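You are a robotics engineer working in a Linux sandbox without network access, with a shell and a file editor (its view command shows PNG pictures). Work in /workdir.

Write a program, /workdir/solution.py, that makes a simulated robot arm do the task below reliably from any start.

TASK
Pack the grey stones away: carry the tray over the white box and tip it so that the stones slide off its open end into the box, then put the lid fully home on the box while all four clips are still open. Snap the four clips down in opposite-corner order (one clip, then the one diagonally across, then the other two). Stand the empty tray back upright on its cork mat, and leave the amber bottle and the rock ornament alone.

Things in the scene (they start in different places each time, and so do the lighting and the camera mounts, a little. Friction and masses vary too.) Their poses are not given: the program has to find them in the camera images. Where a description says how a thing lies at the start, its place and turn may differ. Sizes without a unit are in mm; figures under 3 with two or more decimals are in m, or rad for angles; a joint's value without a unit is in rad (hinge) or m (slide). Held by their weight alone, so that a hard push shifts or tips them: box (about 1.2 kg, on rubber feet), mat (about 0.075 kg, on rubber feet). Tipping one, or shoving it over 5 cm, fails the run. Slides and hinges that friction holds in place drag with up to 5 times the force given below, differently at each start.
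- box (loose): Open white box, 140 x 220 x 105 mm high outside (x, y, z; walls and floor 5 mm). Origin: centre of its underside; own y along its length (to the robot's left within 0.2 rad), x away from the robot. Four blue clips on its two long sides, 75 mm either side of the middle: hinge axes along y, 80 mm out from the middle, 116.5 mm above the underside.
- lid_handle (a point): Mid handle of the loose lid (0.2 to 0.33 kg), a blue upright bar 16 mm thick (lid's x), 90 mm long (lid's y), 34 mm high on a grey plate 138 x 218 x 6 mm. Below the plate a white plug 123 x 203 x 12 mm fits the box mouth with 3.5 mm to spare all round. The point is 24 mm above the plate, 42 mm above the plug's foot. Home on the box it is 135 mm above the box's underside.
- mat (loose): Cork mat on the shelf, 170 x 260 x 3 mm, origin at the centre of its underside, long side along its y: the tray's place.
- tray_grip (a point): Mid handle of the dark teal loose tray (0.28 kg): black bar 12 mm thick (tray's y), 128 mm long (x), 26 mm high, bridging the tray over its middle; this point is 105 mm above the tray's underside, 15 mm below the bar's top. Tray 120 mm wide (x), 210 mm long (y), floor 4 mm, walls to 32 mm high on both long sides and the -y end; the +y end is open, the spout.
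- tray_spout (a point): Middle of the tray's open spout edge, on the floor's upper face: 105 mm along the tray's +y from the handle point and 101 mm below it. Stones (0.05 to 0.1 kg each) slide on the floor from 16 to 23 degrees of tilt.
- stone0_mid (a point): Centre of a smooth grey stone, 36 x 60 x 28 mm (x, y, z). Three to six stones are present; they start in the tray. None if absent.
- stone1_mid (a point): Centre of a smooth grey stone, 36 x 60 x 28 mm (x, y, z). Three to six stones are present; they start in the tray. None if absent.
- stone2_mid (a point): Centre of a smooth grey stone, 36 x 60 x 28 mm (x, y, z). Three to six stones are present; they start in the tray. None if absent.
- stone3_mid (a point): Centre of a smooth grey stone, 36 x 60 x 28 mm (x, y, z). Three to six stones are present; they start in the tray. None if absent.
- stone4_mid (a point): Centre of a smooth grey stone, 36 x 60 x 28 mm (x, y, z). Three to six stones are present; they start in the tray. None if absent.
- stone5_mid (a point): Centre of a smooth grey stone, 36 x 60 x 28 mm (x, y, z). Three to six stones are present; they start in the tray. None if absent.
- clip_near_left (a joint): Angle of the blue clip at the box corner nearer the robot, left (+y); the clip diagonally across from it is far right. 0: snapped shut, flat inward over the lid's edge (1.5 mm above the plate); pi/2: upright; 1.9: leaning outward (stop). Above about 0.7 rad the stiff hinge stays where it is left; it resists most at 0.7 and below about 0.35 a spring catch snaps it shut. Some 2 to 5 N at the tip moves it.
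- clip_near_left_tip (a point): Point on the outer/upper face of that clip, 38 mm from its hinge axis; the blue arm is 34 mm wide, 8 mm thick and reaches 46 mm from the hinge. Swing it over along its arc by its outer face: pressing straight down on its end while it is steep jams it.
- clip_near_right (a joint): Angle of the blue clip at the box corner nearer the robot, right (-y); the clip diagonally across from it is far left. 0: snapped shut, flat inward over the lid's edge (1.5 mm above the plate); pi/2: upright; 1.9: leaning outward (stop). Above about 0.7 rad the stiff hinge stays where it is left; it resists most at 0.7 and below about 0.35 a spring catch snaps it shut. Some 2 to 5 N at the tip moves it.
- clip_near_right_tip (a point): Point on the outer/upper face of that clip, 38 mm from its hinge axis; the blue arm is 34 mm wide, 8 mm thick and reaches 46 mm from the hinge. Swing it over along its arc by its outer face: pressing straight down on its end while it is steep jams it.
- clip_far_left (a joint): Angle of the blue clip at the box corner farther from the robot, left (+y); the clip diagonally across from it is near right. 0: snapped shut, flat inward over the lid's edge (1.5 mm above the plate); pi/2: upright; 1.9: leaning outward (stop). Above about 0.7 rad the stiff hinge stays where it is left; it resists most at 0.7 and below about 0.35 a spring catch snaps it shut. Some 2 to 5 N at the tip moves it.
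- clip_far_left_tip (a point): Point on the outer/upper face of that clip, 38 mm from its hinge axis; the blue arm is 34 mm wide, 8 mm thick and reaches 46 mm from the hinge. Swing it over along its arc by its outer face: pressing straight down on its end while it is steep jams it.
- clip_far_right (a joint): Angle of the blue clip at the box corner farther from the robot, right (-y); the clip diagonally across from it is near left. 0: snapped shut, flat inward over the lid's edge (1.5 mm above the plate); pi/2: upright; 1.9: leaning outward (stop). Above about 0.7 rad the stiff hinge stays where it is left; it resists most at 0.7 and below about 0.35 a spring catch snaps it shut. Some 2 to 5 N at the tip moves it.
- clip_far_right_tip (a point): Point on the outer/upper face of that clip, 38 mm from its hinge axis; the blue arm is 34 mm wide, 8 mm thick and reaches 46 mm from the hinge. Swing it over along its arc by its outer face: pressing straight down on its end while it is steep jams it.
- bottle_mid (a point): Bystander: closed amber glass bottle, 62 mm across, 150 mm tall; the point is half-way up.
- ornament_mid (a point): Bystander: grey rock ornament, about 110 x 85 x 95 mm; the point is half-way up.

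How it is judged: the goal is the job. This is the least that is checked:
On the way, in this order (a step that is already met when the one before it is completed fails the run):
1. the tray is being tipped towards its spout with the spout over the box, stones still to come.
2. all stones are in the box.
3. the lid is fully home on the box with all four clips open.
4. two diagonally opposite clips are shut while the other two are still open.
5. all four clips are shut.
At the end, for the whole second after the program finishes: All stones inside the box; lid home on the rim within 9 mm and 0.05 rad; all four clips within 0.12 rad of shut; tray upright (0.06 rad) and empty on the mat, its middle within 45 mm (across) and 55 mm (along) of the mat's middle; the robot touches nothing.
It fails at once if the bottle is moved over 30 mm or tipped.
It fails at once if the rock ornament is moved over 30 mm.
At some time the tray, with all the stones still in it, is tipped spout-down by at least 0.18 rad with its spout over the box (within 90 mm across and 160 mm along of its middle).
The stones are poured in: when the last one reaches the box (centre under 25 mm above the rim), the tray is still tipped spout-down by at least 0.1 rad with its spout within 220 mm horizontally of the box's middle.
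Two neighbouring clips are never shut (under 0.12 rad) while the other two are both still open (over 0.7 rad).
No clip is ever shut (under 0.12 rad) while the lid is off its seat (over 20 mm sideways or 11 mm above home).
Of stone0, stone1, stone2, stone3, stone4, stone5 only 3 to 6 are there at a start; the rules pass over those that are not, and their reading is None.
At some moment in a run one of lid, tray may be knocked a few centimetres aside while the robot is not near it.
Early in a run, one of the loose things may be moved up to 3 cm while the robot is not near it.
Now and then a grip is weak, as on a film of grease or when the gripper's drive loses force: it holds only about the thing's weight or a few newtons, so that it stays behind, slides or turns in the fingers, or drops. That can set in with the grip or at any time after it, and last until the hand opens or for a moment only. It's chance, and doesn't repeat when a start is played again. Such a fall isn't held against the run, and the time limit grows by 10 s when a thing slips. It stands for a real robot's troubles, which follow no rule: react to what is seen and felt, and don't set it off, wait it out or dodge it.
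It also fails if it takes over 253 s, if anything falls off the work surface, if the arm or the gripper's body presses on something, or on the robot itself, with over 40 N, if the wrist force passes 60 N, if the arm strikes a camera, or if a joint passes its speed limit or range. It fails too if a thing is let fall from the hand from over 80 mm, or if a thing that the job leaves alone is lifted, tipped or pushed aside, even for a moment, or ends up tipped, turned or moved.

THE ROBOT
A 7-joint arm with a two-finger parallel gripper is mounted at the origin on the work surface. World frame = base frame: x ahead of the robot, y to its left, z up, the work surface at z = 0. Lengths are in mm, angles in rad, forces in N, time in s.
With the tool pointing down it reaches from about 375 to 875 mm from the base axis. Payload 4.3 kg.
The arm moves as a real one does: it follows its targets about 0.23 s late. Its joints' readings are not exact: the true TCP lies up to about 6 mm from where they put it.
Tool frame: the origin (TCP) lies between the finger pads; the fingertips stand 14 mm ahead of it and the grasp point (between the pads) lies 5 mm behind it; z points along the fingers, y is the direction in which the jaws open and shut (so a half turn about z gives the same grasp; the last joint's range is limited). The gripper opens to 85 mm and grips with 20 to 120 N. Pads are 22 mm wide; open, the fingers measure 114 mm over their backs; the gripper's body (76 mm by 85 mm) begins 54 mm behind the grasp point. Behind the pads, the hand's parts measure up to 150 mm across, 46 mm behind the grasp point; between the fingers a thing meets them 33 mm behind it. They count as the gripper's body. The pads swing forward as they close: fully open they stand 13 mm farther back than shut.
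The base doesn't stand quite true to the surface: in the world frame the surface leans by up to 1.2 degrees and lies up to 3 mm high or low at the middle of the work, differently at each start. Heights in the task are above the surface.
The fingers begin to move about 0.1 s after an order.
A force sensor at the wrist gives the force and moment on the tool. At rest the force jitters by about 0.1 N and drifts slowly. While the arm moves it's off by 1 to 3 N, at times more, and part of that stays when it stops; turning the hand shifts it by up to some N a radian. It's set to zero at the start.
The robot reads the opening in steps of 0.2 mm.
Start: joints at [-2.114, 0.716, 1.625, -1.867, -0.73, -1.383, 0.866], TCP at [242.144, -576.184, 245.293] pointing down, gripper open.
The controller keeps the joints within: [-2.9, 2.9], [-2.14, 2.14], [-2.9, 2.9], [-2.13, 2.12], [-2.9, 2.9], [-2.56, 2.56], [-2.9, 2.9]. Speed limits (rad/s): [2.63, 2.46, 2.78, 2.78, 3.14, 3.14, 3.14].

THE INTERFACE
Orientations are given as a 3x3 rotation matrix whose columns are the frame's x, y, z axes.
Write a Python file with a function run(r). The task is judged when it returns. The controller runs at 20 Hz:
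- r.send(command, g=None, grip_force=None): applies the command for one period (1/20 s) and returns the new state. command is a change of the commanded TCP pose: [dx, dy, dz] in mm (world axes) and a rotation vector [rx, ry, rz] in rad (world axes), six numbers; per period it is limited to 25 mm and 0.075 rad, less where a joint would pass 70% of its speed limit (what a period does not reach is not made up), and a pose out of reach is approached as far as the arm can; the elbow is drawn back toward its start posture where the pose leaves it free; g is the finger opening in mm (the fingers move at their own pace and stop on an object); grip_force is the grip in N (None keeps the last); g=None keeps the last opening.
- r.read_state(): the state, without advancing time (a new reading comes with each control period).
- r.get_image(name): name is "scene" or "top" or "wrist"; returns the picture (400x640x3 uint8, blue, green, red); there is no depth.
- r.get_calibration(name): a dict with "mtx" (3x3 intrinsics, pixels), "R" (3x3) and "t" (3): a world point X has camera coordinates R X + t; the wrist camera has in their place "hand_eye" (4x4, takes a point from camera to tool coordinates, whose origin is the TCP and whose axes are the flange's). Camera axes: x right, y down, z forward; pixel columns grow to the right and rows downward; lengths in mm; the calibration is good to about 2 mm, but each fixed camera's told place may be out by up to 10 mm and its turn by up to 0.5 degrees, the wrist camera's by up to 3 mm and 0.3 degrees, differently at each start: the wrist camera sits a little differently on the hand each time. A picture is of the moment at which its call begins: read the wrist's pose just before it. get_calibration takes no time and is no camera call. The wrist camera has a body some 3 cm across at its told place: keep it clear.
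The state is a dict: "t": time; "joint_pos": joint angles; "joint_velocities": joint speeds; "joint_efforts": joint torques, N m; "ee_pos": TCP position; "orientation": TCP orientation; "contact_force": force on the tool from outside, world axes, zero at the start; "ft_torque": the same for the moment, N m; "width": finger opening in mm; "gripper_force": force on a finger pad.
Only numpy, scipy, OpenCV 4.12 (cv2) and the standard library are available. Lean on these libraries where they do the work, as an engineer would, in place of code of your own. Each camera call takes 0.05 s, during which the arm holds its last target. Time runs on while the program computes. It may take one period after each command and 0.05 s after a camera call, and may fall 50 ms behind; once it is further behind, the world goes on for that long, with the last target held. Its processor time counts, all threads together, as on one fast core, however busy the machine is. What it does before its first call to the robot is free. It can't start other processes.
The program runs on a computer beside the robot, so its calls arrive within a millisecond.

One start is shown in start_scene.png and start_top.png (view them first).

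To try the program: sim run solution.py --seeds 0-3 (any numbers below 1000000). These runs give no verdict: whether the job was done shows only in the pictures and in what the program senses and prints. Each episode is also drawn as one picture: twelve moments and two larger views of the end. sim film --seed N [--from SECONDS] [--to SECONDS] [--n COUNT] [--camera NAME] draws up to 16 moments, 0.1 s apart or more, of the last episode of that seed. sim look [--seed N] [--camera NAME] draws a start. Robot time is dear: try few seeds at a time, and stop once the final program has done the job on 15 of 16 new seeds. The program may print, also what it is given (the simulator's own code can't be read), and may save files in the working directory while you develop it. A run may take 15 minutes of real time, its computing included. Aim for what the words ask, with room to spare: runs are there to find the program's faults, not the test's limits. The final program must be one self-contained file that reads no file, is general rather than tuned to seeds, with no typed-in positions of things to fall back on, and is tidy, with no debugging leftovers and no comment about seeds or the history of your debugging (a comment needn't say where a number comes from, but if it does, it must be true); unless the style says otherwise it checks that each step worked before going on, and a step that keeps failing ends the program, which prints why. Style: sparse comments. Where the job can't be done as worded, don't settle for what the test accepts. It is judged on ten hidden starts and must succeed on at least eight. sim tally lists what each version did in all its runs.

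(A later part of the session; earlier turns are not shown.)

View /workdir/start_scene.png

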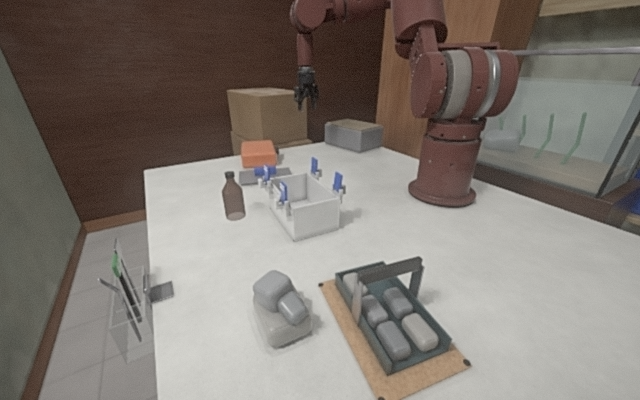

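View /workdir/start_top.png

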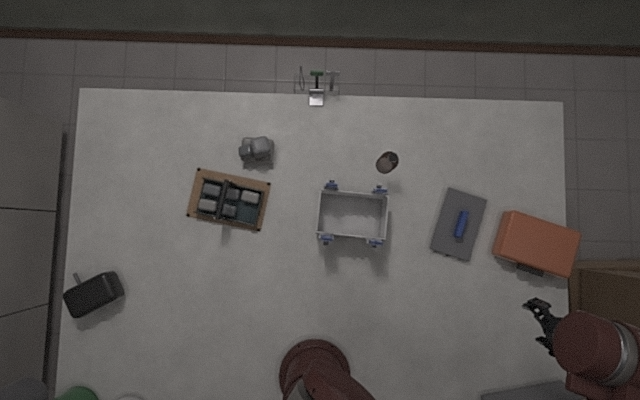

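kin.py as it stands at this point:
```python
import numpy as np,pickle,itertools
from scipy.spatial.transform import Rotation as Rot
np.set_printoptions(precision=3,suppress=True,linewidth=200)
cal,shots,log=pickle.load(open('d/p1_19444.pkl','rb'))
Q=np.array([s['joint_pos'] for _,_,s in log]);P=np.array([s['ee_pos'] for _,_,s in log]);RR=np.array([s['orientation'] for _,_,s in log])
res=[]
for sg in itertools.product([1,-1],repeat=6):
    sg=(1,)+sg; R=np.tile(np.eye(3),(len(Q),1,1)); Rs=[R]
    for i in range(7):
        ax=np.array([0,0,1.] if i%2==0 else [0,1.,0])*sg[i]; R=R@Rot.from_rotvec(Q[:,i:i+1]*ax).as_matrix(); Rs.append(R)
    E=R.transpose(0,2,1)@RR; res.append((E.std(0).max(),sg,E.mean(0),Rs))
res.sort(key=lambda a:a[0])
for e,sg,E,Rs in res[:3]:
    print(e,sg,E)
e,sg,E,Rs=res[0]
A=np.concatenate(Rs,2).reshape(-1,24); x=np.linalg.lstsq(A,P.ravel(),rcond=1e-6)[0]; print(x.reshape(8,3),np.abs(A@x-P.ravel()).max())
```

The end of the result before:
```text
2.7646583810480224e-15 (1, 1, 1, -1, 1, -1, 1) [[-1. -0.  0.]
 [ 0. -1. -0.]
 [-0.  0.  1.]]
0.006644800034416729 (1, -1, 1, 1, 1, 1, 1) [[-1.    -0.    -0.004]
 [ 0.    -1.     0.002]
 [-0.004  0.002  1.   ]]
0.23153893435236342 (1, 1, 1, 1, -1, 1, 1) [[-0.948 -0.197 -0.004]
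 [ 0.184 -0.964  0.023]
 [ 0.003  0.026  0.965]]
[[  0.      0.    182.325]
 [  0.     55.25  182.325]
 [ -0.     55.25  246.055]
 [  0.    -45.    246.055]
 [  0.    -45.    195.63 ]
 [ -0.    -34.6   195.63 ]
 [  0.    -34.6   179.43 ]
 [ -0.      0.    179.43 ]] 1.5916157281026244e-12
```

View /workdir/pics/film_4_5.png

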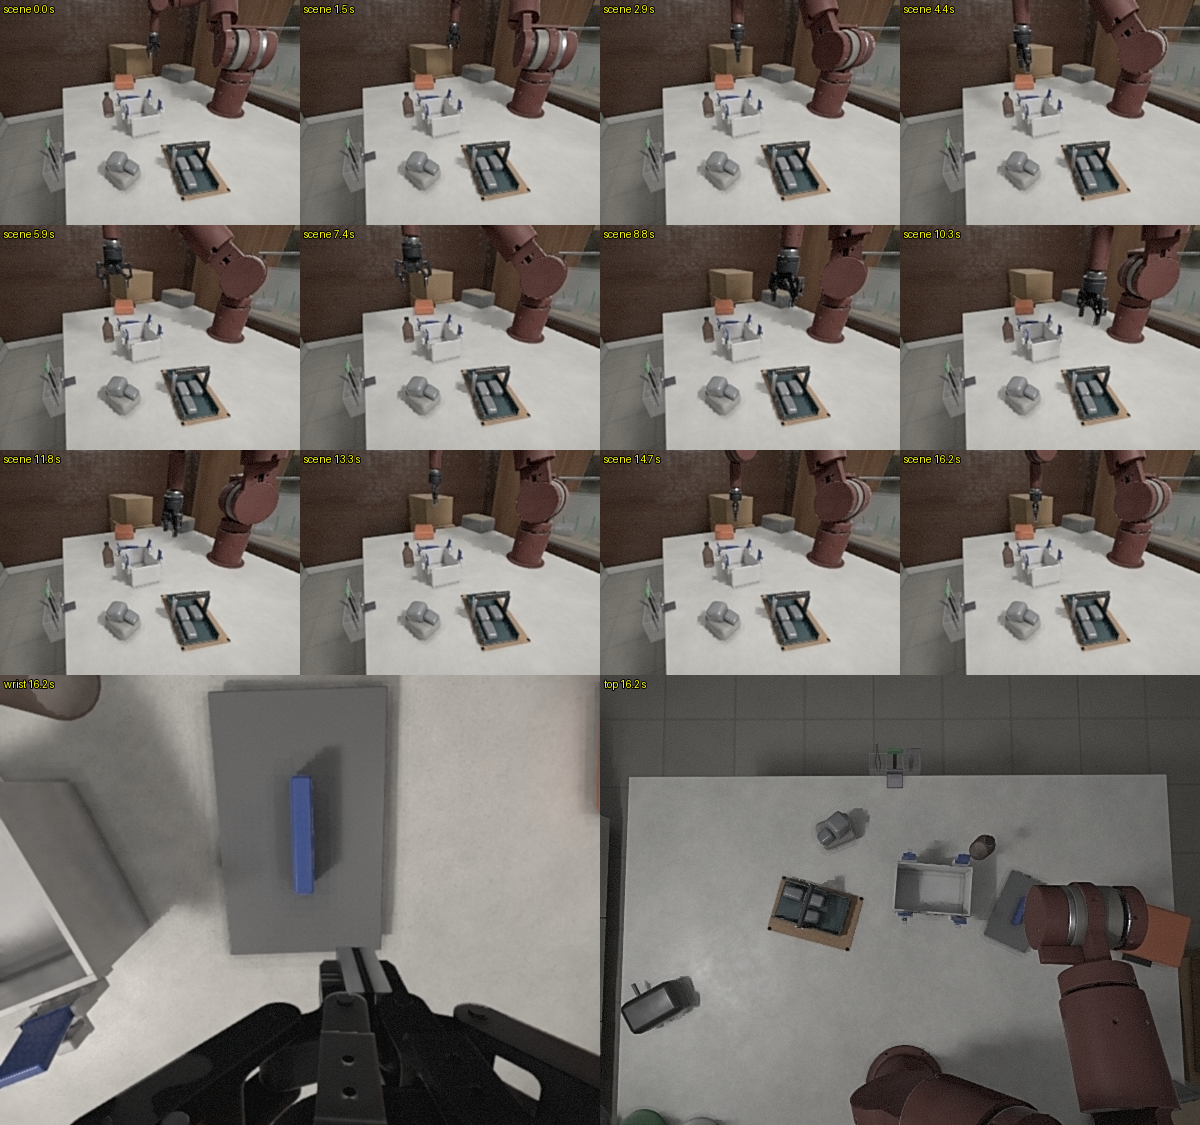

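```bash
cd /workdir; cat > p_vision.py <<'E'
"""Pour the stones from the tray into the box, fit the lid and snap the clips shut.

Poses are 4x4 matrices in mm. The top camera finds things roughly; the wrist camera
then places them by fitting their known colours and edges.
"""
from dataclasses import dataclass
from itertools import product

import cv2
import numpy as np
from scipy.optimize import differential_evolution
from scipy.spatial.transform import Rotation

cv2.setNumThreads(1)


# ---------------------------------------------------------------- geometry

def pose(x=0.0, y=0.0, z=0.0, rx=0.0, ry=0.0, rz=0.0):
    return poses(np.array([[x, y, z, rx, ry, rz]], float))[0]


def poses(params):
    out = np.tile(np.eye(4), (len(params), 1, 1))
    out[:, :3, :3] = Rotation.from_euler("xyz", params[:, 3:]).as_matrix()
    out[:, :3, 3] = params[:, :3]
    return out


def apply(T, points):
    return np.asarray(points, float) @ T[:3, :3].T + T[:3, 3]


def yaw_of(T):
    return np.arctan2(T[1, 0], T[0, 0])


def tilt_of(T):
    return np.arccos(min(1.0, abs(T[2, 2])))


def level(T, z=None):
    return pose(T[0, 3], T[1, 3], T[2, 3] if z is None else z, rz=yaw_of(T))


def at_height(T, z):
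    return pose(z=z - T[2, 3]) @ T


def difference(A, B):
    """Shift and rotation vector, in world axes, that take A to B."""
    return B[:3, 3] - A[:3, 3], Rotation.from_matrix(B[:3, :3] @ A[:3, :3].T).as_rotvec()


def wrap(angle):
    return (angle + np.pi) % (2 * np.pi) - np.pi


def grid(*axes):
    return np.array(list(product(*map(np.atleast_1d, axes))), float)


def outline(half_x, half_y, z):
    return [(-half_x, half_y, z), (-half_x, -half_y, z), (half_x, -half_y, z),
            (half_x, half_y, z), (-half_x, half_y, z)]


def along(*polylines, spacing=10):
    """Evenly spaced points on polylines, and the line's direction at each."""
    points, directions = [], []
    for line in map(np.array, polylines):
        for a, b in zip(line, line[1:]):
            n = max(1, round(norm(b - a) / spacing))
            points += [a + (b - a) * (i + 0.5) / n for i in range(n)]
            directions += [(b - a) / norm(b - a)] * n
    return np.array(points), np.array(directions)


norm, inv = np.linalg.norm, np.linalg.inv
DOWN, HALF_TURN = pose(rx=np.pi), pose(rz=np.pi)


# ---------------------------------------------------------------- the things

@dataclass
class Model:
    """Origin at the centre of the underside."""
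    name: str
    colours: list  # (colour, weight, points); a negative weight where the colour must be absent
    edges: tuple


def ring(half_x, half_y, z):
    return along(outline(half_x, half_y, z), spacing=30)[0]


BOX = Model("box",
            [("blue", 1.0, grid([-85, 85], [-85, -75, -65, 65, 75, 85], 142)),
             ("blue", -0.5, grid([-85, 85], [-112, -38, 38, 112], 142))],
            along(outline(70, 110, 105), outline(65, 105, 105)))
LID = Model("lid",
            [("blue", 1.0, grid([-4, 4], np.linspace(-40, 40, 7), 48)),
             ("blue", -0.5, ring(24, 60, 48))],
            along(outline(69, 109, 18), outline(8, 45, 51), spacing=7))
MAT = Model("mat",
            [("cork", 1.0, ring(77, 122, 3)), ("cork", -1.0, ring(97, 142, 3))],
            along(outline(85, 130, 3)))
TRAY = Model("tray",
             [("teal", 1.0, ring(56, 100, 16)), ("teal", 0.4, grid([-30, 0, 30], [-90, -60, 60, 90], 4)),
              ("teal", -1.0, ring(76, 123, 16)), ("teal", -0.4, grid(np.linspace(-55, 55, 8), 0, 110))],
             along(outline(60, 105, 32)[:4], outline(56, 101, 32)[:4], [(-56, 105, 4), (56, 105, 4)],
                   outline(64, 6, 119)))

RIM = 105
LID_SEAT = pose(z=RIM - 12)
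LID_TOP = 52
TRAY_SOLIDS = [grid([-64, 64], [-109, 109], [0, 36]), grid([-70, 70], [-12, 12], [0, 122])]
CLIP_SOLID = grid([0, 46], [-17, 17], [-4, 4])
CLIP_ORDER = [(-1, 1), (1, -1), (-1, -1), (1, 1)]  # signs of the box's x and y


def hinge(box, corner):
    """Frame on a clip's hinge, x pointing inward over the lid."""
    return box @ pose(80 * corner[0], 75 * corner[1], 116.5, rz=np.pi * (corner[0] > 0))


# ---------------------------------------------------------------- vision

def ramp(value, low, high):
    return np.clip((value - low) / (high - low), 0, 1)


class View:
    """One picture, with its projection and its colour and edge maps."""

    def __init__(self, image, mtx, world_to_camera):
        self.projection = np.asarray(mtx) @ world_to_camera[:3]
        image = cv2.GaussianBlur(image.astype(np.float32), (0, 0), 0.7)
        pixels = image[::4, ::4].reshape(-1, 3)
        pixels = pixels[np.ptp(pixels, axis=1) <= 0.25 * pixels.max(1)]
        pixels = pixels[pixels.sum(1) >= np.percentile(pixels.sum(1), 60)]
        self.image = image / np.median(pixels, 0)  # the work surface becomes (1, 1, 1)
        b, g, r = cv2.split(self.image)
        total = b + g + r + 0.15
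        blue = ramp((b - np.maximum(g, r)) / total, 0.03, 0.08)
        self.colour = {
            "blue": blue,
            "teal": ramp((np.minimum(b, g) - r) / total, 0.015, 0.04) * (1 - blue),
            "cork": ramp((r - b) / total, 0.04, 0.1) * ramp((g - b) / (abs(r - b) + 0.01), 0.2, 0.33)}
        self.clear = np.ones(image.shape[:2], np.float32)

    def project(self, T, points):
        """Pixels of points given in frame T, which may be a stack of frames."""
        M = (self.projection @ T).astype(np.float32)
        h = M[..., :3] @ np.asarray(points, np.float32).T + M[..., 3:]
        depth = np.maximum(h[..., 2, :], 1)
        return h[..., 0, :] / depth, h[..., 1, :] / depth

    def sample(self, layer, T, points):
        return cv2.remap(layer, *map(np.atleast_2d, self.project(T, points)), cv2.INTER_LINEAR)

    def silhouette(self, T, corners):
        hull = cv2.convexHull(np.column_stack(self.project(T, corners)).round().astype(np.int32))
        return cv2.fillConvexPoly(np.zeros(self.clear.shape, np.uint8), hull, 1) > 0

    def hide(self, T, solids):
        for corners in solids:
            self.clear[self.silhouette(T, corners)] = 0

    def colour_scorer(self, model, blur):
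        layers = {name: cv2.GaussianBlur(self.colour[name] * self.clear, (0, 0), blur)
                  for name, _, _ in model.colours}
        return lambda Ts: sum(weight * self.sample(layers[name], Ts, points).mean(1)
                              for name, weight, points in model.colours)

    def edge_scorer(self, model, blur):
        """Scores poses by the share of the model's edges that lie along edges in the picture."""
        smooth = cv2.GaussianBlur(np.sqrt(self.image + 0.05), (0, 0), blur)
        gx, gy = (cv2.Sobel(smooth, -1, *order, scale=1 / 8) for order in ((1, 0), (0, 1)))
        mean = np.full((1, 3), 1 / 3)
        tensor = cv2.merge([cv2.transform(part, mean) for part in (gx * gx, gx * gy, gy * gy)])
        size = 2 * round(1.5 * blur) + 3
        peak = cv2.dilate(np.sqrt(tensor[..., 0] + tensor[..., 2]), np.ones((size, size)))
        tensor *= (self.clear / (peak + 0.008 / blur) ** 2)[..., None]
        points, directions = model.edges

        def score(Ts):
            u, v = self.project(Ts, points)
            u2, v2 = self.project(Ts, points + directions)
            nx, ny = v - v2, u2 - u
            J = cv2.remap(tensor, u, v, cv2.INTER_LINEAR)
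            across = (J[..., 0] * nx * nx + 2 * J[..., 1] * nx * ny + J[..., 2] * ny * ny) / (nx * nx + ny * ny + 1e-9)
            return np.maximum(3 * across - 2 * (J[..., 0] + J[..., 2]), 0).mean(1)
        return score


def maximise(score, start, spans, population=60, rounds=40):
    """Best pose within +-spans (x, y, z, rx, ry, rz, in its own frame) of start."""
    spans = np.array(spans, float)
    init = np.random.default_rng(0).uniform(-spans, spans, (population, 6))
    init[0] = 0
    best = differential_evolution(lambda x: -score(start @ poses(x.T)), list(zip(-spans, spans)), init=init,
                                  maxiter=rounds, tol=1e-4, mutation=(0.4, 0.9), recombination=0.85, seed=0,
                                  polish=False, vectorized=True, updating="deferred")
    return start @ pose(*best.x), -best.fun


def sweep(view, model, candidates, blur):
    """The candidate pose whose colours match best, and its score."""
    score = view.colour_scorer(model, blur)
    scores = np.concatenate([score(part) for part in np.array_split(candidates, len(candidates) // 4000 + 1)])
    return candidates[scores.argmax()], scores.max()


def upright_poses(xs, ys, z, yaws):
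    out = np.tile(poses(grid(0, 0, z, 0, 0, yaws)), (len(xs) * len(ys), 1, 1, 1))
    out[:, :, :2, 3] = grid(xs, ys)[:, None]
    return out.reshape(-1, 4, 4)


def spot(view, model, max_yaw=np.pi / 2):
    """Rough pose of a thing standing anywhere within the arm's reach, and its score."""
    candidates = upright_poses(np.arange(150, 880, 10), np.arange(-750, 751, 10), 0,
                               np.arange(-max_yaw, max_yaw, 0.14))
    rough, _ = sweep(view, model, candidates, 1.5)
    return maximise(view.colour_scorer(model, 0.8), rough, [12, 12, 0.1, 0.001, 0.001, 0.15], 30, 20)


def fit(views, model, start, spans):
    """Pose refined on edges, and how well (0 to 1) the visible edges bear it out."""
    spans = np.array(spans, float)
    for blur, colour_weight, limit in ((2.2, 0.5, np.inf), (0.8, 0.0, [3, 3, 6, 0.05, 0.05, 0.03])):
        edges = [view.edge_scorer(model, blur) for view in views]
        colours = [view.colour_scorer(model, blur) for view in views if colour_weight]
        start, score = maximise(lambda Ts: sum(f(Ts) for f in edges) + colour_weight * sum(f(Ts) for f in colours),
                                start, np.minimum(spans, limit))
    visible = sum(view.sample(view.clear, start, model.edges[0]).mean() for view in views)
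    return start, score / max(visible, 0.1)


def find_upright(view, model, guess, yaws):
    """Pose of a thing standing within some centimetres of guess, and its edge support."""
    offsets = np.arange(-72, 73, 6)
    rough, _ = sweep(view, model, level(guess) @ upright_poses(offsets, offsets, 0, yaws), 3)
    starts = [rough, rough @ HALF_TURN] if model is TRAY else [rough]
    return max((fit([view], model, start, [13, 13, 10, 0.02, 0.02, 0.12]) for start in starts), key=lambda f: f[1])


def clip_angle(view, box, corner):
    frame = hinge(box, corner)
    angles = np.arange(0, 1.95, 0.05)
    shapes = np.array([view.silhouette(frame @ pose(ry=-a), CLIP_SOLID) for a in angles])
    region = shapes.any(0) & (view.clear > 0)
    shapes, blue = shapes[:, region], view.colour["blue"][region] > 0.5
    return angles[np.argmax((shapes & blue).sum(1) / ((shapes | blue).sum(1) + 1))]


def wrist_view(image, calibration, tool, width):
    view = View(image, calibration["mtx"], inv(tool @ calibration["hand_eye"]))
    fingers = [grid([-15, 15], side * (width / 2 + np.array([-4, 20])), [-60, 16 - width / 8]) for side in (-1, 1)]
    view.hide(tool, fingers + [grid([-22, 22], [-78, 78], [-100, -27 - width / 8])])
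    return view
E
cat > t1.py <<'E'
from p_vision import *
import pickle,time
np.set_printoptions(precision=3,suppress=True,linewidth=200)
def par(T): return np.r_[T[:3,3],Rotation.from_matrix(T[:3,:3]).as_euler('xyz')]
def draw(im,v,m,T,k=1):
    for u,w in zip(*v.project(T,m.edges[0])): cv2.circle(im,(int(round((u+.5)*k-.5)),int(round((w+.5)*k-.5))),0 if k==1 else 1,(0,255,255),-1)
if __name__=='__main__':
    cal,shots,log=pickle.load(open('d/p1_19444.pkl','rb'))
    c=cal['top'];E=np.c_[c['R'],c['t']];O=[]
    for i in [1,3,5,7,9]+list(range(14,26))+[11]:
        im=cv2.imread(f'pics/look_{i}.png');t=time.process_time();v=View(im,c['mtx'],E)
        F={m.name:spot(v,m,y) for m,y in[(BOX,.35),(LID,1.57),(MAT,1.57)]}
        print(i,[round(float(f[1]),2) for f in F.values()],[par(f[0])[[0,1,5]].round(1) for f in F.values()],time.process_time()-t)
        for m in (BOX,LID,MAT): draw(im,v,m,F[m.name][0])
        O.append(im[110:320,130:520])
    cv2.imwrite('m.png',np.vstack([np.hstack(O[k*3:3+k*3]) for k in range(6)]))
    O=[]
    for tag,s,ims in shots[1:]:
        T=np.eye(4);T[:3,:3]=s['orientation'];T[:3,3]=s['ee_pos']
        v=wrist_view(ims['wrist'],cal['wrist'],T,s['width']); im=cv2.resize((ims['wrist']*(.6+.4*v.clear[...,None])).astype('u1'),None,fx=1.5,fy=1.5)
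        for m,g,y in {'box':[(BOX,'box',.2)],'lid':[(LID,'lid',1.57)],'tray':[(TRAY,'mat',1.57),(MAT,'mat',.3)]}[tag]:
            t=time.process_time();P,q=find_upright(v,m,F[g][0],np.arange(-y,y,.08));print(m.name,par(P),q,time.process_time()-t); draw(im,v,m,P,1.5)
            if m is BOX: print([clip_angle(v,P,c) for c in CLIP_ORDER])
            if m is TRAY: print('flip',fit([v],m,P@HALF_TURN,[13,13,10,.02,.02,.12])[1])
        O.append(im)
    cv2.imwrite('m2.png',np.vstack([np.hstack(O[k*2:2+k*2]) for k in range(3)]))
E
OMP_NUM_THREADS=1 python3 t1.py
```

View /workdir/m.png

View /workdir/m2.png

```text
1 [0.65, 0.99, 0.64] [array([594.2,  57.2,  -0.2]), array([611.3, 364.4,  -1. ]), array([ 431.7, -742.3,   -0.3])] 0.45855239299999995
3 [0.48, 0.99, 0.61] [array([527.7, -22.1,   0.2]), array([562.5, 249.5,  -0.3]), array([ 405.3, -332.6,   -0.1])] 0.415841959
5 [0.77, 0.95, 0.73] [array([574.6,  91.9,  -0.2]), array([510.2, 381.3,  -0.3]), array([ 419.4, -718.8,   -0.3])] 0.409395634
7 [0.62, 0.98, 0.65] [array([602.1,  68.9,  -0. ]), array([370.6, 243.3,   1.3]), array([ 421. , -269.4,   -0.3])] 0.4001832989999998
9 [0.6, 0.99, 0.55] [array([547.7,  45.9,  -0.2]), array([455.5, 372.7,   1.2]), array([ 460.9, -262.1,   -0.2])] 0.36213901900000023
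14 [0.5, 0.74, 0.65] [array([588. , -53.8,  -0. ]), array([ 364.9, -296.8,   -0.9]), array([ 413.2, -741.8,   -0.3])] 0.3723097069999999
15 [0.68, 0.99, 0.61] [array([563.9, -63.8,  -0.1]), array([478.2, 260. ,  -1.1]), array([ 409.4, -762.4,   -0.4])] 0.3699029039999999
16 [0.62, 0.98, 0.52] [array([614.9,  40.5,   0.1]), array([ 343.4, -395. ,   -1.4]), array([ 413.6, -716.1,   -0.4])] 0.37405963799999986
17 [0.75, 0.98, 0.51] [array([547. , -82.1,   0.1]), array([ 527.8, -317.8,   -1.6]), array([456.9, 257.3,   0.2])] 0.3658213019999996
18 [0.82, 0.95, 0.45] [array([608.7,  26.3,  -0.2]), array([438.2, 295.1,  -1.6]), array([ 442.1, -299.5,    0.1])] 0.3673722719999999
19 [0.69, 0.99, 0.52] [array([512.2, -74.7,  -0.2]), array([ 396.5, -374.1,    1.4]), array([509.5, 252.2,  -0.2])] 0.37574780899999993
20 [0.97, 1.0, 0.73] [array([544. ,  91.2,  -0.2]), array([423.9, 383. ,   0.6]), array([ 594.9, -250.6,   -0.3])] 0.37797463099999984
21 [0.34, 0.78, 0.59] [array([556.4,  54. ,  -0.1]), array([437.4, 300.9,   0.5]), array([ 442. , -746.8,   -0.3])] 0.37801925099999956
22 [0.65, 0.99, 0.72] [array([613.3, -33.5,   0.1]), array([ 445.8, -441.5,   -1.5]), array([557.6, 266. ,   0.1])] 0.37043177500000013
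23 [0.63, 0.93, 0.39] [array([530.4,  39.4,  -0.2]), array([ 461.2, -219.4,   -0.1]), array([400.4, 346.6,  -0.1])] 0.36791708300000003
24 [0.68, 0.99, 0.58] [array([578.9,  61.4,  -0. ]), array([368.1, 214.2,  -0.6]), array([ 484.1, -387.5,    0.2])] 0.38197669400000045
25 [0.32, 0.96, 0.44] [array([585.8, -41.5,  -0.1]), array([ 555.8, -362.6,    1.4]), array([410.5, 252.2,   0. ])] 0.38085157300000017
11 [0.74, 0.99, 0.57] [array([576. , -85.4,  -0.1]), array([ 511.5, -346.9,    1.1]), array([521.1, 268.6,  -0.3])] 0.3670050430000007
box [579.315 -84.421  -4.696  -0.011   0.001  -0.035] 0.2866344073610779 0.07299548599999994
[np.float64(0.0), np.float64(1.7000000000000002), np.float64(0.0), np.float64(1.6500000000000001)]
box [578.994 -81.056  -3.659   0.015  -0.005  -0.071] 0.4382938272468598 0.0712384049999999
[np.float64(1.55), np.float64(1.8), np.float64(1.8), np.float64(1.6)]
tray [527.866 274.44    3.064  -0.005   0.02   -0.28 ] 0.333113431930542 0.1743952740000001
flip 0.3267812728881836
mat [511.482 265.783  -1.352   0.009   0.014  -0.257] 0.4619922339916229 0.06456410899999998
tray [528.126 276.298   3.229  -0.002   0.016  -0.279] 0.33263370768138406 0.17151205200000064
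flip 0.3107500118630275
mat [511.441 267.59   -0.692   0.017   0.005  -0.257] 0.45600460519777614 0.06178020800000006
lid [ 519.76  -354.299    3.686    0.       0.039    1.148] 0.3675538897514343 0.08199077299999935
lid [ 519.587 -353.92     0.619    0.005    0.029    1.145] 0.3344865630310361 0.08038963199999927
```

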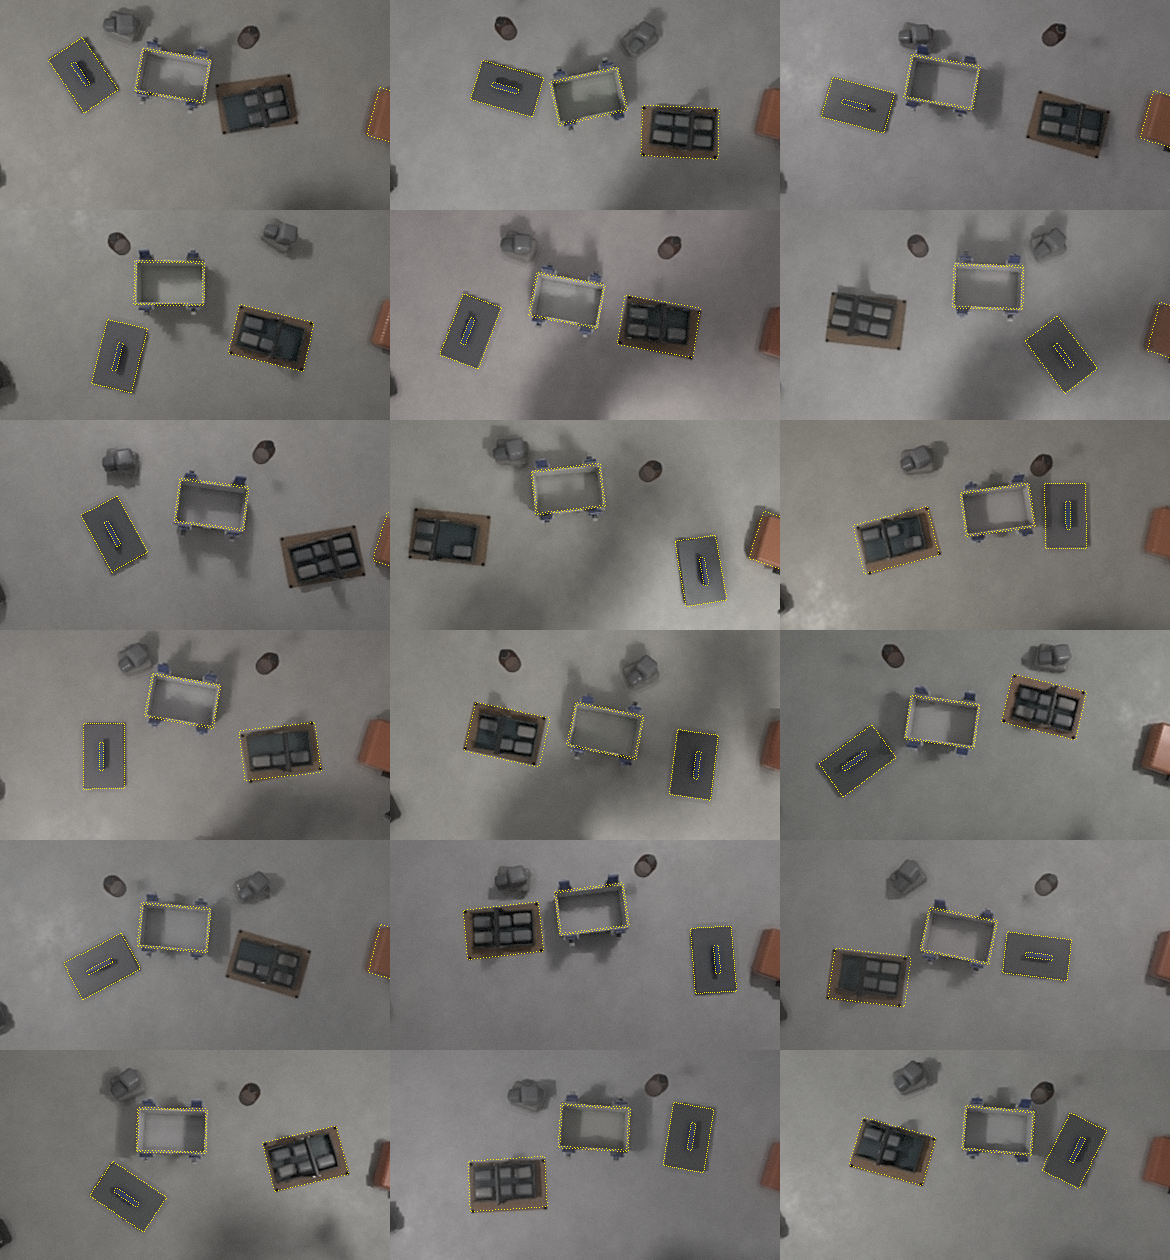

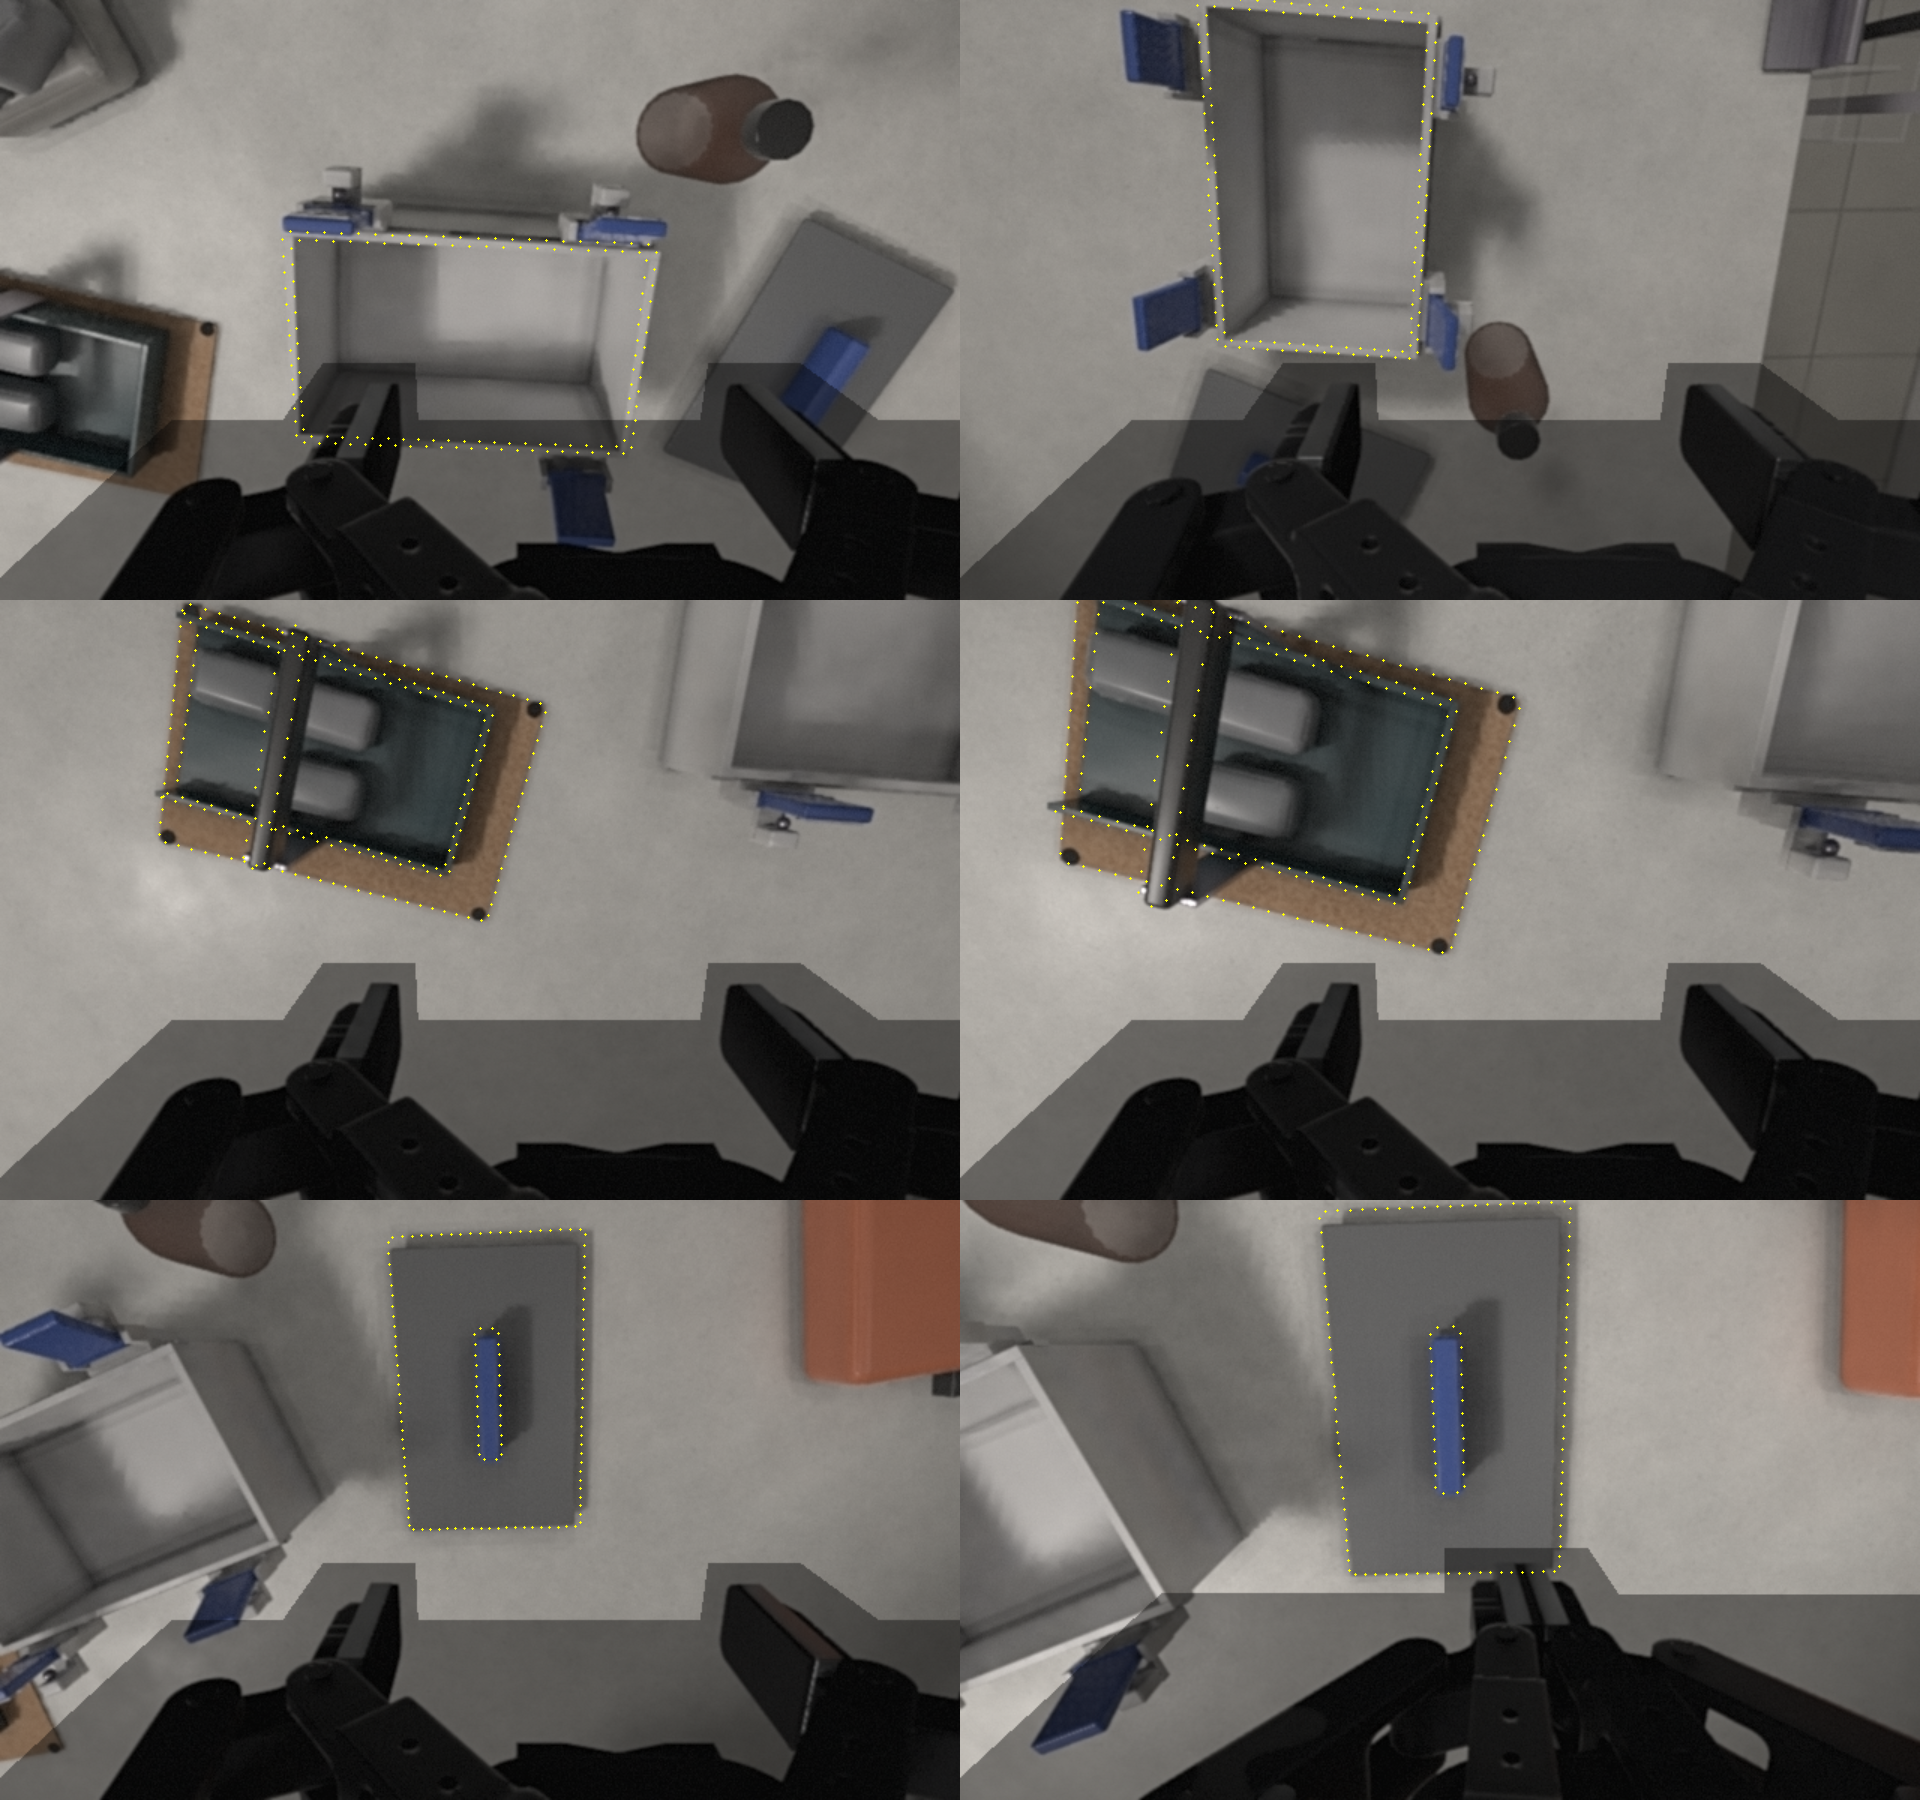

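```bash
cd /workdir; python3 - <<'E'
s=open('p_vision.py').read()
s=s.replace('''("cork", -1.0, ring(97, 142, 3))]''','''("cork", -1.0, ring(97, 142, 3)), ("cork", -1.0, ring(20, 60, 3))]''')
a=s.index('def maximise');b=s.index('def sweep')
s=s[:a]+'''def maximise(score, start, spans, population, rounds, pivot=0.0):
    """Best pose within +-spans (x, y, z, rx, ry, rz) of start, turning about its point at height pivot."""
    spans = np.array(spans, float)
    before, after = start @ pose(z=pivot), pose(z=-pivot)
    init = np.random.default_rng(0).triangular(-spans, 0, spans, (population, 6))
    init[0] = 0
    best = differential_evolution(lambda x: -score(before @ poses(x.T) @ after), list(zip(-spans, spans)),
                                  strategy="randtobest1bin", init=init, maxiter=rounds, tol=1e-3, mutation=(0.4, 0.9),
                                  recombination=0.9, seed=0, polish=False, vectorized=True, updating="deferred")
    return before @ pose(*best.x) @ after, -best.fun


'''+s[b:]
a=s.index('def fit');b=s.index('def find_upright')
s=s[:a]+'''def fit(views, model, start, spans):
    """Pose refined on edges, and how well (0 to 1) the visible edges bear it out."""
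    pivot = model.edges[0][:, 2].mean()
    for blur, colour_weight, share in ((2.0, 0.5, 1.0), (1.0, 0.25, 0.6), (0.5, 0.0, 0.25)):
        edges = [view.edge_scorer(model, blur) for view in views]
        colours = [view.colour_scorer(model, blur) for view in views if colour_weight]
        start, score = maximise(lambda Ts: sum(f(Ts) for f in edges) + colour_weight * sum(f(Ts) for f in colours),
                                start, np.multiply(spans, share), 120, 50, pivot)
    visible = sum(view.sample(view.clear, start, model.edges[0]).mean() for view in views)
    return start, score / max(visible, 0.1)


'''+s[b:]
s=s.replace("[13, 13, 10, 0.02, 0.02, 0.12]","[13, 13, 12, 0.015, 0.015, 0.12]")
s=s.replace('''[("blue", 1.0, grid([-4, 4], np.linspace(-40, 40, 7), 48)),''','''[("blue", 1.0, grid([-5, 5], [-43, -40, -20, 0, 20, 40, 43], 50)),''')
s=s.replace('''grid([-22, 22], [-78, 78], [-100, -27 - width / 8])''','''grid([-19, 19], [-72, 72], [-100, -32 - width / 8])''')
open('p_vision.py','w').write(s)
E
OMP_NUM_THREADS=1 python3 t1.py | cut -c1-170
```

View /workdir/m2.png

```text
1 [0.65, 0.96, 0.55] [array([594.2,  57.6,  -0.2]), array([611. , 364.3,  -1. ]), array([ 496.8, -221.6,    0.2])] 0.43768211700000004
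3 [0.48, 0.93, 0.61] [array([527.8, -22.2,   0.2]), array([561.3, 249.3,  -0.3]), array([ 405.3, -333. ,   -0.1])] 0.41194921500000015
5 [0.76, 0.86, 0.59] [array([574.6,  91.4,  -0.2]), array([510.3, 380.6,  -0.3]), array([ 433.2, -331.4,   -0.3])] 0.40204174000000004
7 [0.62, 0.9, 0.65] [array([602.4,  69. ,  -0. ]), array([370.6, 242.2,   1.3]), array([ 420.7, -269.4,   -0.3])] 0.42154136500000017
9 [0.6, 0.94, 0.55] [array([547.5,  45.9,  -0.2]), array([455.4, 372.3,   1.2]), array([ 461.3, -262.4,   -0.2])] 0.41836261200000013
14 [0.5, 0.57, 0.42] [array([588.2, -53.8,  -0. ]), array([ 367.5, -294. ,   -0.9]), array([495.3, 361.2,  -0.2])] 0.4134147979999998
15 [0.68, 0.95, 0.58] [array([564.1, -64. ,  -0.1]), array([478. , 259.8,  -1.1]), array([ 386.4, -444.2,    0.2])] 0.4334954830000002
16 [0.62, 0.9, 0.54] [array([614.9,  41.3,   0.1]), array([ 343.5, -394.4,   -1.4]), array([468.6, 452. ,  -0.1])] 0.42952555000000014
17 [0.75, 0.91, 0.51] [array([547.1, -82. ,   0.1]), array([ 527.8, -317.3,   -1.6]), array([457.2, 257. ,   0.2])] 0.4209648640000001
18 [0.82, 0.81, 0.45] [array([609.1,  26.2,  -0.2]), array([438. , 294.1,  -1.6]), array([ 442.4, -299.6,    0.1])] 0.41393468799999944
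19 [0.69, 0.95, 0.52] [array([512.4, -74.7,  -0.2]), array([ 396.7, -373.9,    1.4]), array([509. , 252.4,  -0.2])] 0.41897585300000006
20 [0.97, 0.98, 0.73] [array([543.9,  91.2,  -0.2]), array([423.7, 383. ,   0.6]), array([ 594.8, -250.4,   -0.3])] 0.40456038100000047
21 [0.34, 0.61, 0.51] [array([556.6,  53.4,  -0.1]), array([437.7, 300.7,   0.4]), array([ 434.3, -258.7,   -0.3])] 0.4005307989999993
22 [0.65, 0.93, 0.72] [array([613.3, -33.3,   0.1]), array([ 446. , -441.4,   -1.5]), array([557.6, 266. ,   0.1])] 0.41923120199999975
23 [0.63, 0.78, 0.39] [array([530.3,  39.3,  -0.2]), array([ 461.9, -219.5,   -0.2]), array([400.2, 346.8,  -0.1])] 0.41890806199999986
24 [0.68, 0.94, 0.58] [array([579.1,  61.5,  -0. ]), array([368.5, 214.2,  -0.6]), array([ 483.9, -387.1,    0.2])] 0.4133829379999998
25 [0.32, 0.85, 0.44] [array([586.8, -41.4,  -0.1]), array([ 555.5, -361.1,    1.4]), array([410.1, 251.7,   0. ])] 0.411432896
11 [0.74, 0.96, 0.57] [array([575.9, -85.4,  -0.1]), array([ 511.2, -346.8,    1.1]), array([521. , 268.8,  -0.3])] 0.41416436899999987
box [580.275 -84.657 -12.004   0.018  -0.026  -0.067] 0.3089729179273054 0.13067640100000055
[np.float64(0.0), np.float64(1.85), np.float64(0.0), np.float64(1.6500000000000001)]
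box [579.357 -81.01   -3.571   0.017  -0.008  -0.072] 0.38018923855632997 0.0967593149999999
[np.float64(1.55), np.float64(1.8), np.float64(1.8), np.float64(1.6)]
tray [528.09  274.428   2.367  -0.005   0.011  -0.28 ] 0.27891552448272705 0.2299928470000001
flip 0.2686508595943451
mat [511.54  266.02   -1.534   0.007   0.013  -0.258] 0.38544437289237976 0.09572783299999976
tray [528.8   276.313   2.673   0.011  -0.016  -0.279] 0.28457110947521586 0.267552095000001
flip 0.25020754756808716
mat [511.429 267.644  -0.655   0.016   0.006  -0.258] 0.38093274349313655 0.10926507399999963
lid [ 519.71  -354.338    4.476   -0.02     0.027    1.145] 0.2767060697078705 0.10624299100000023
lid [ 517.214 -352.588   -3.102   -0.016    0.024    1.146] 0.23220869873712924 0.11675611000000075
```

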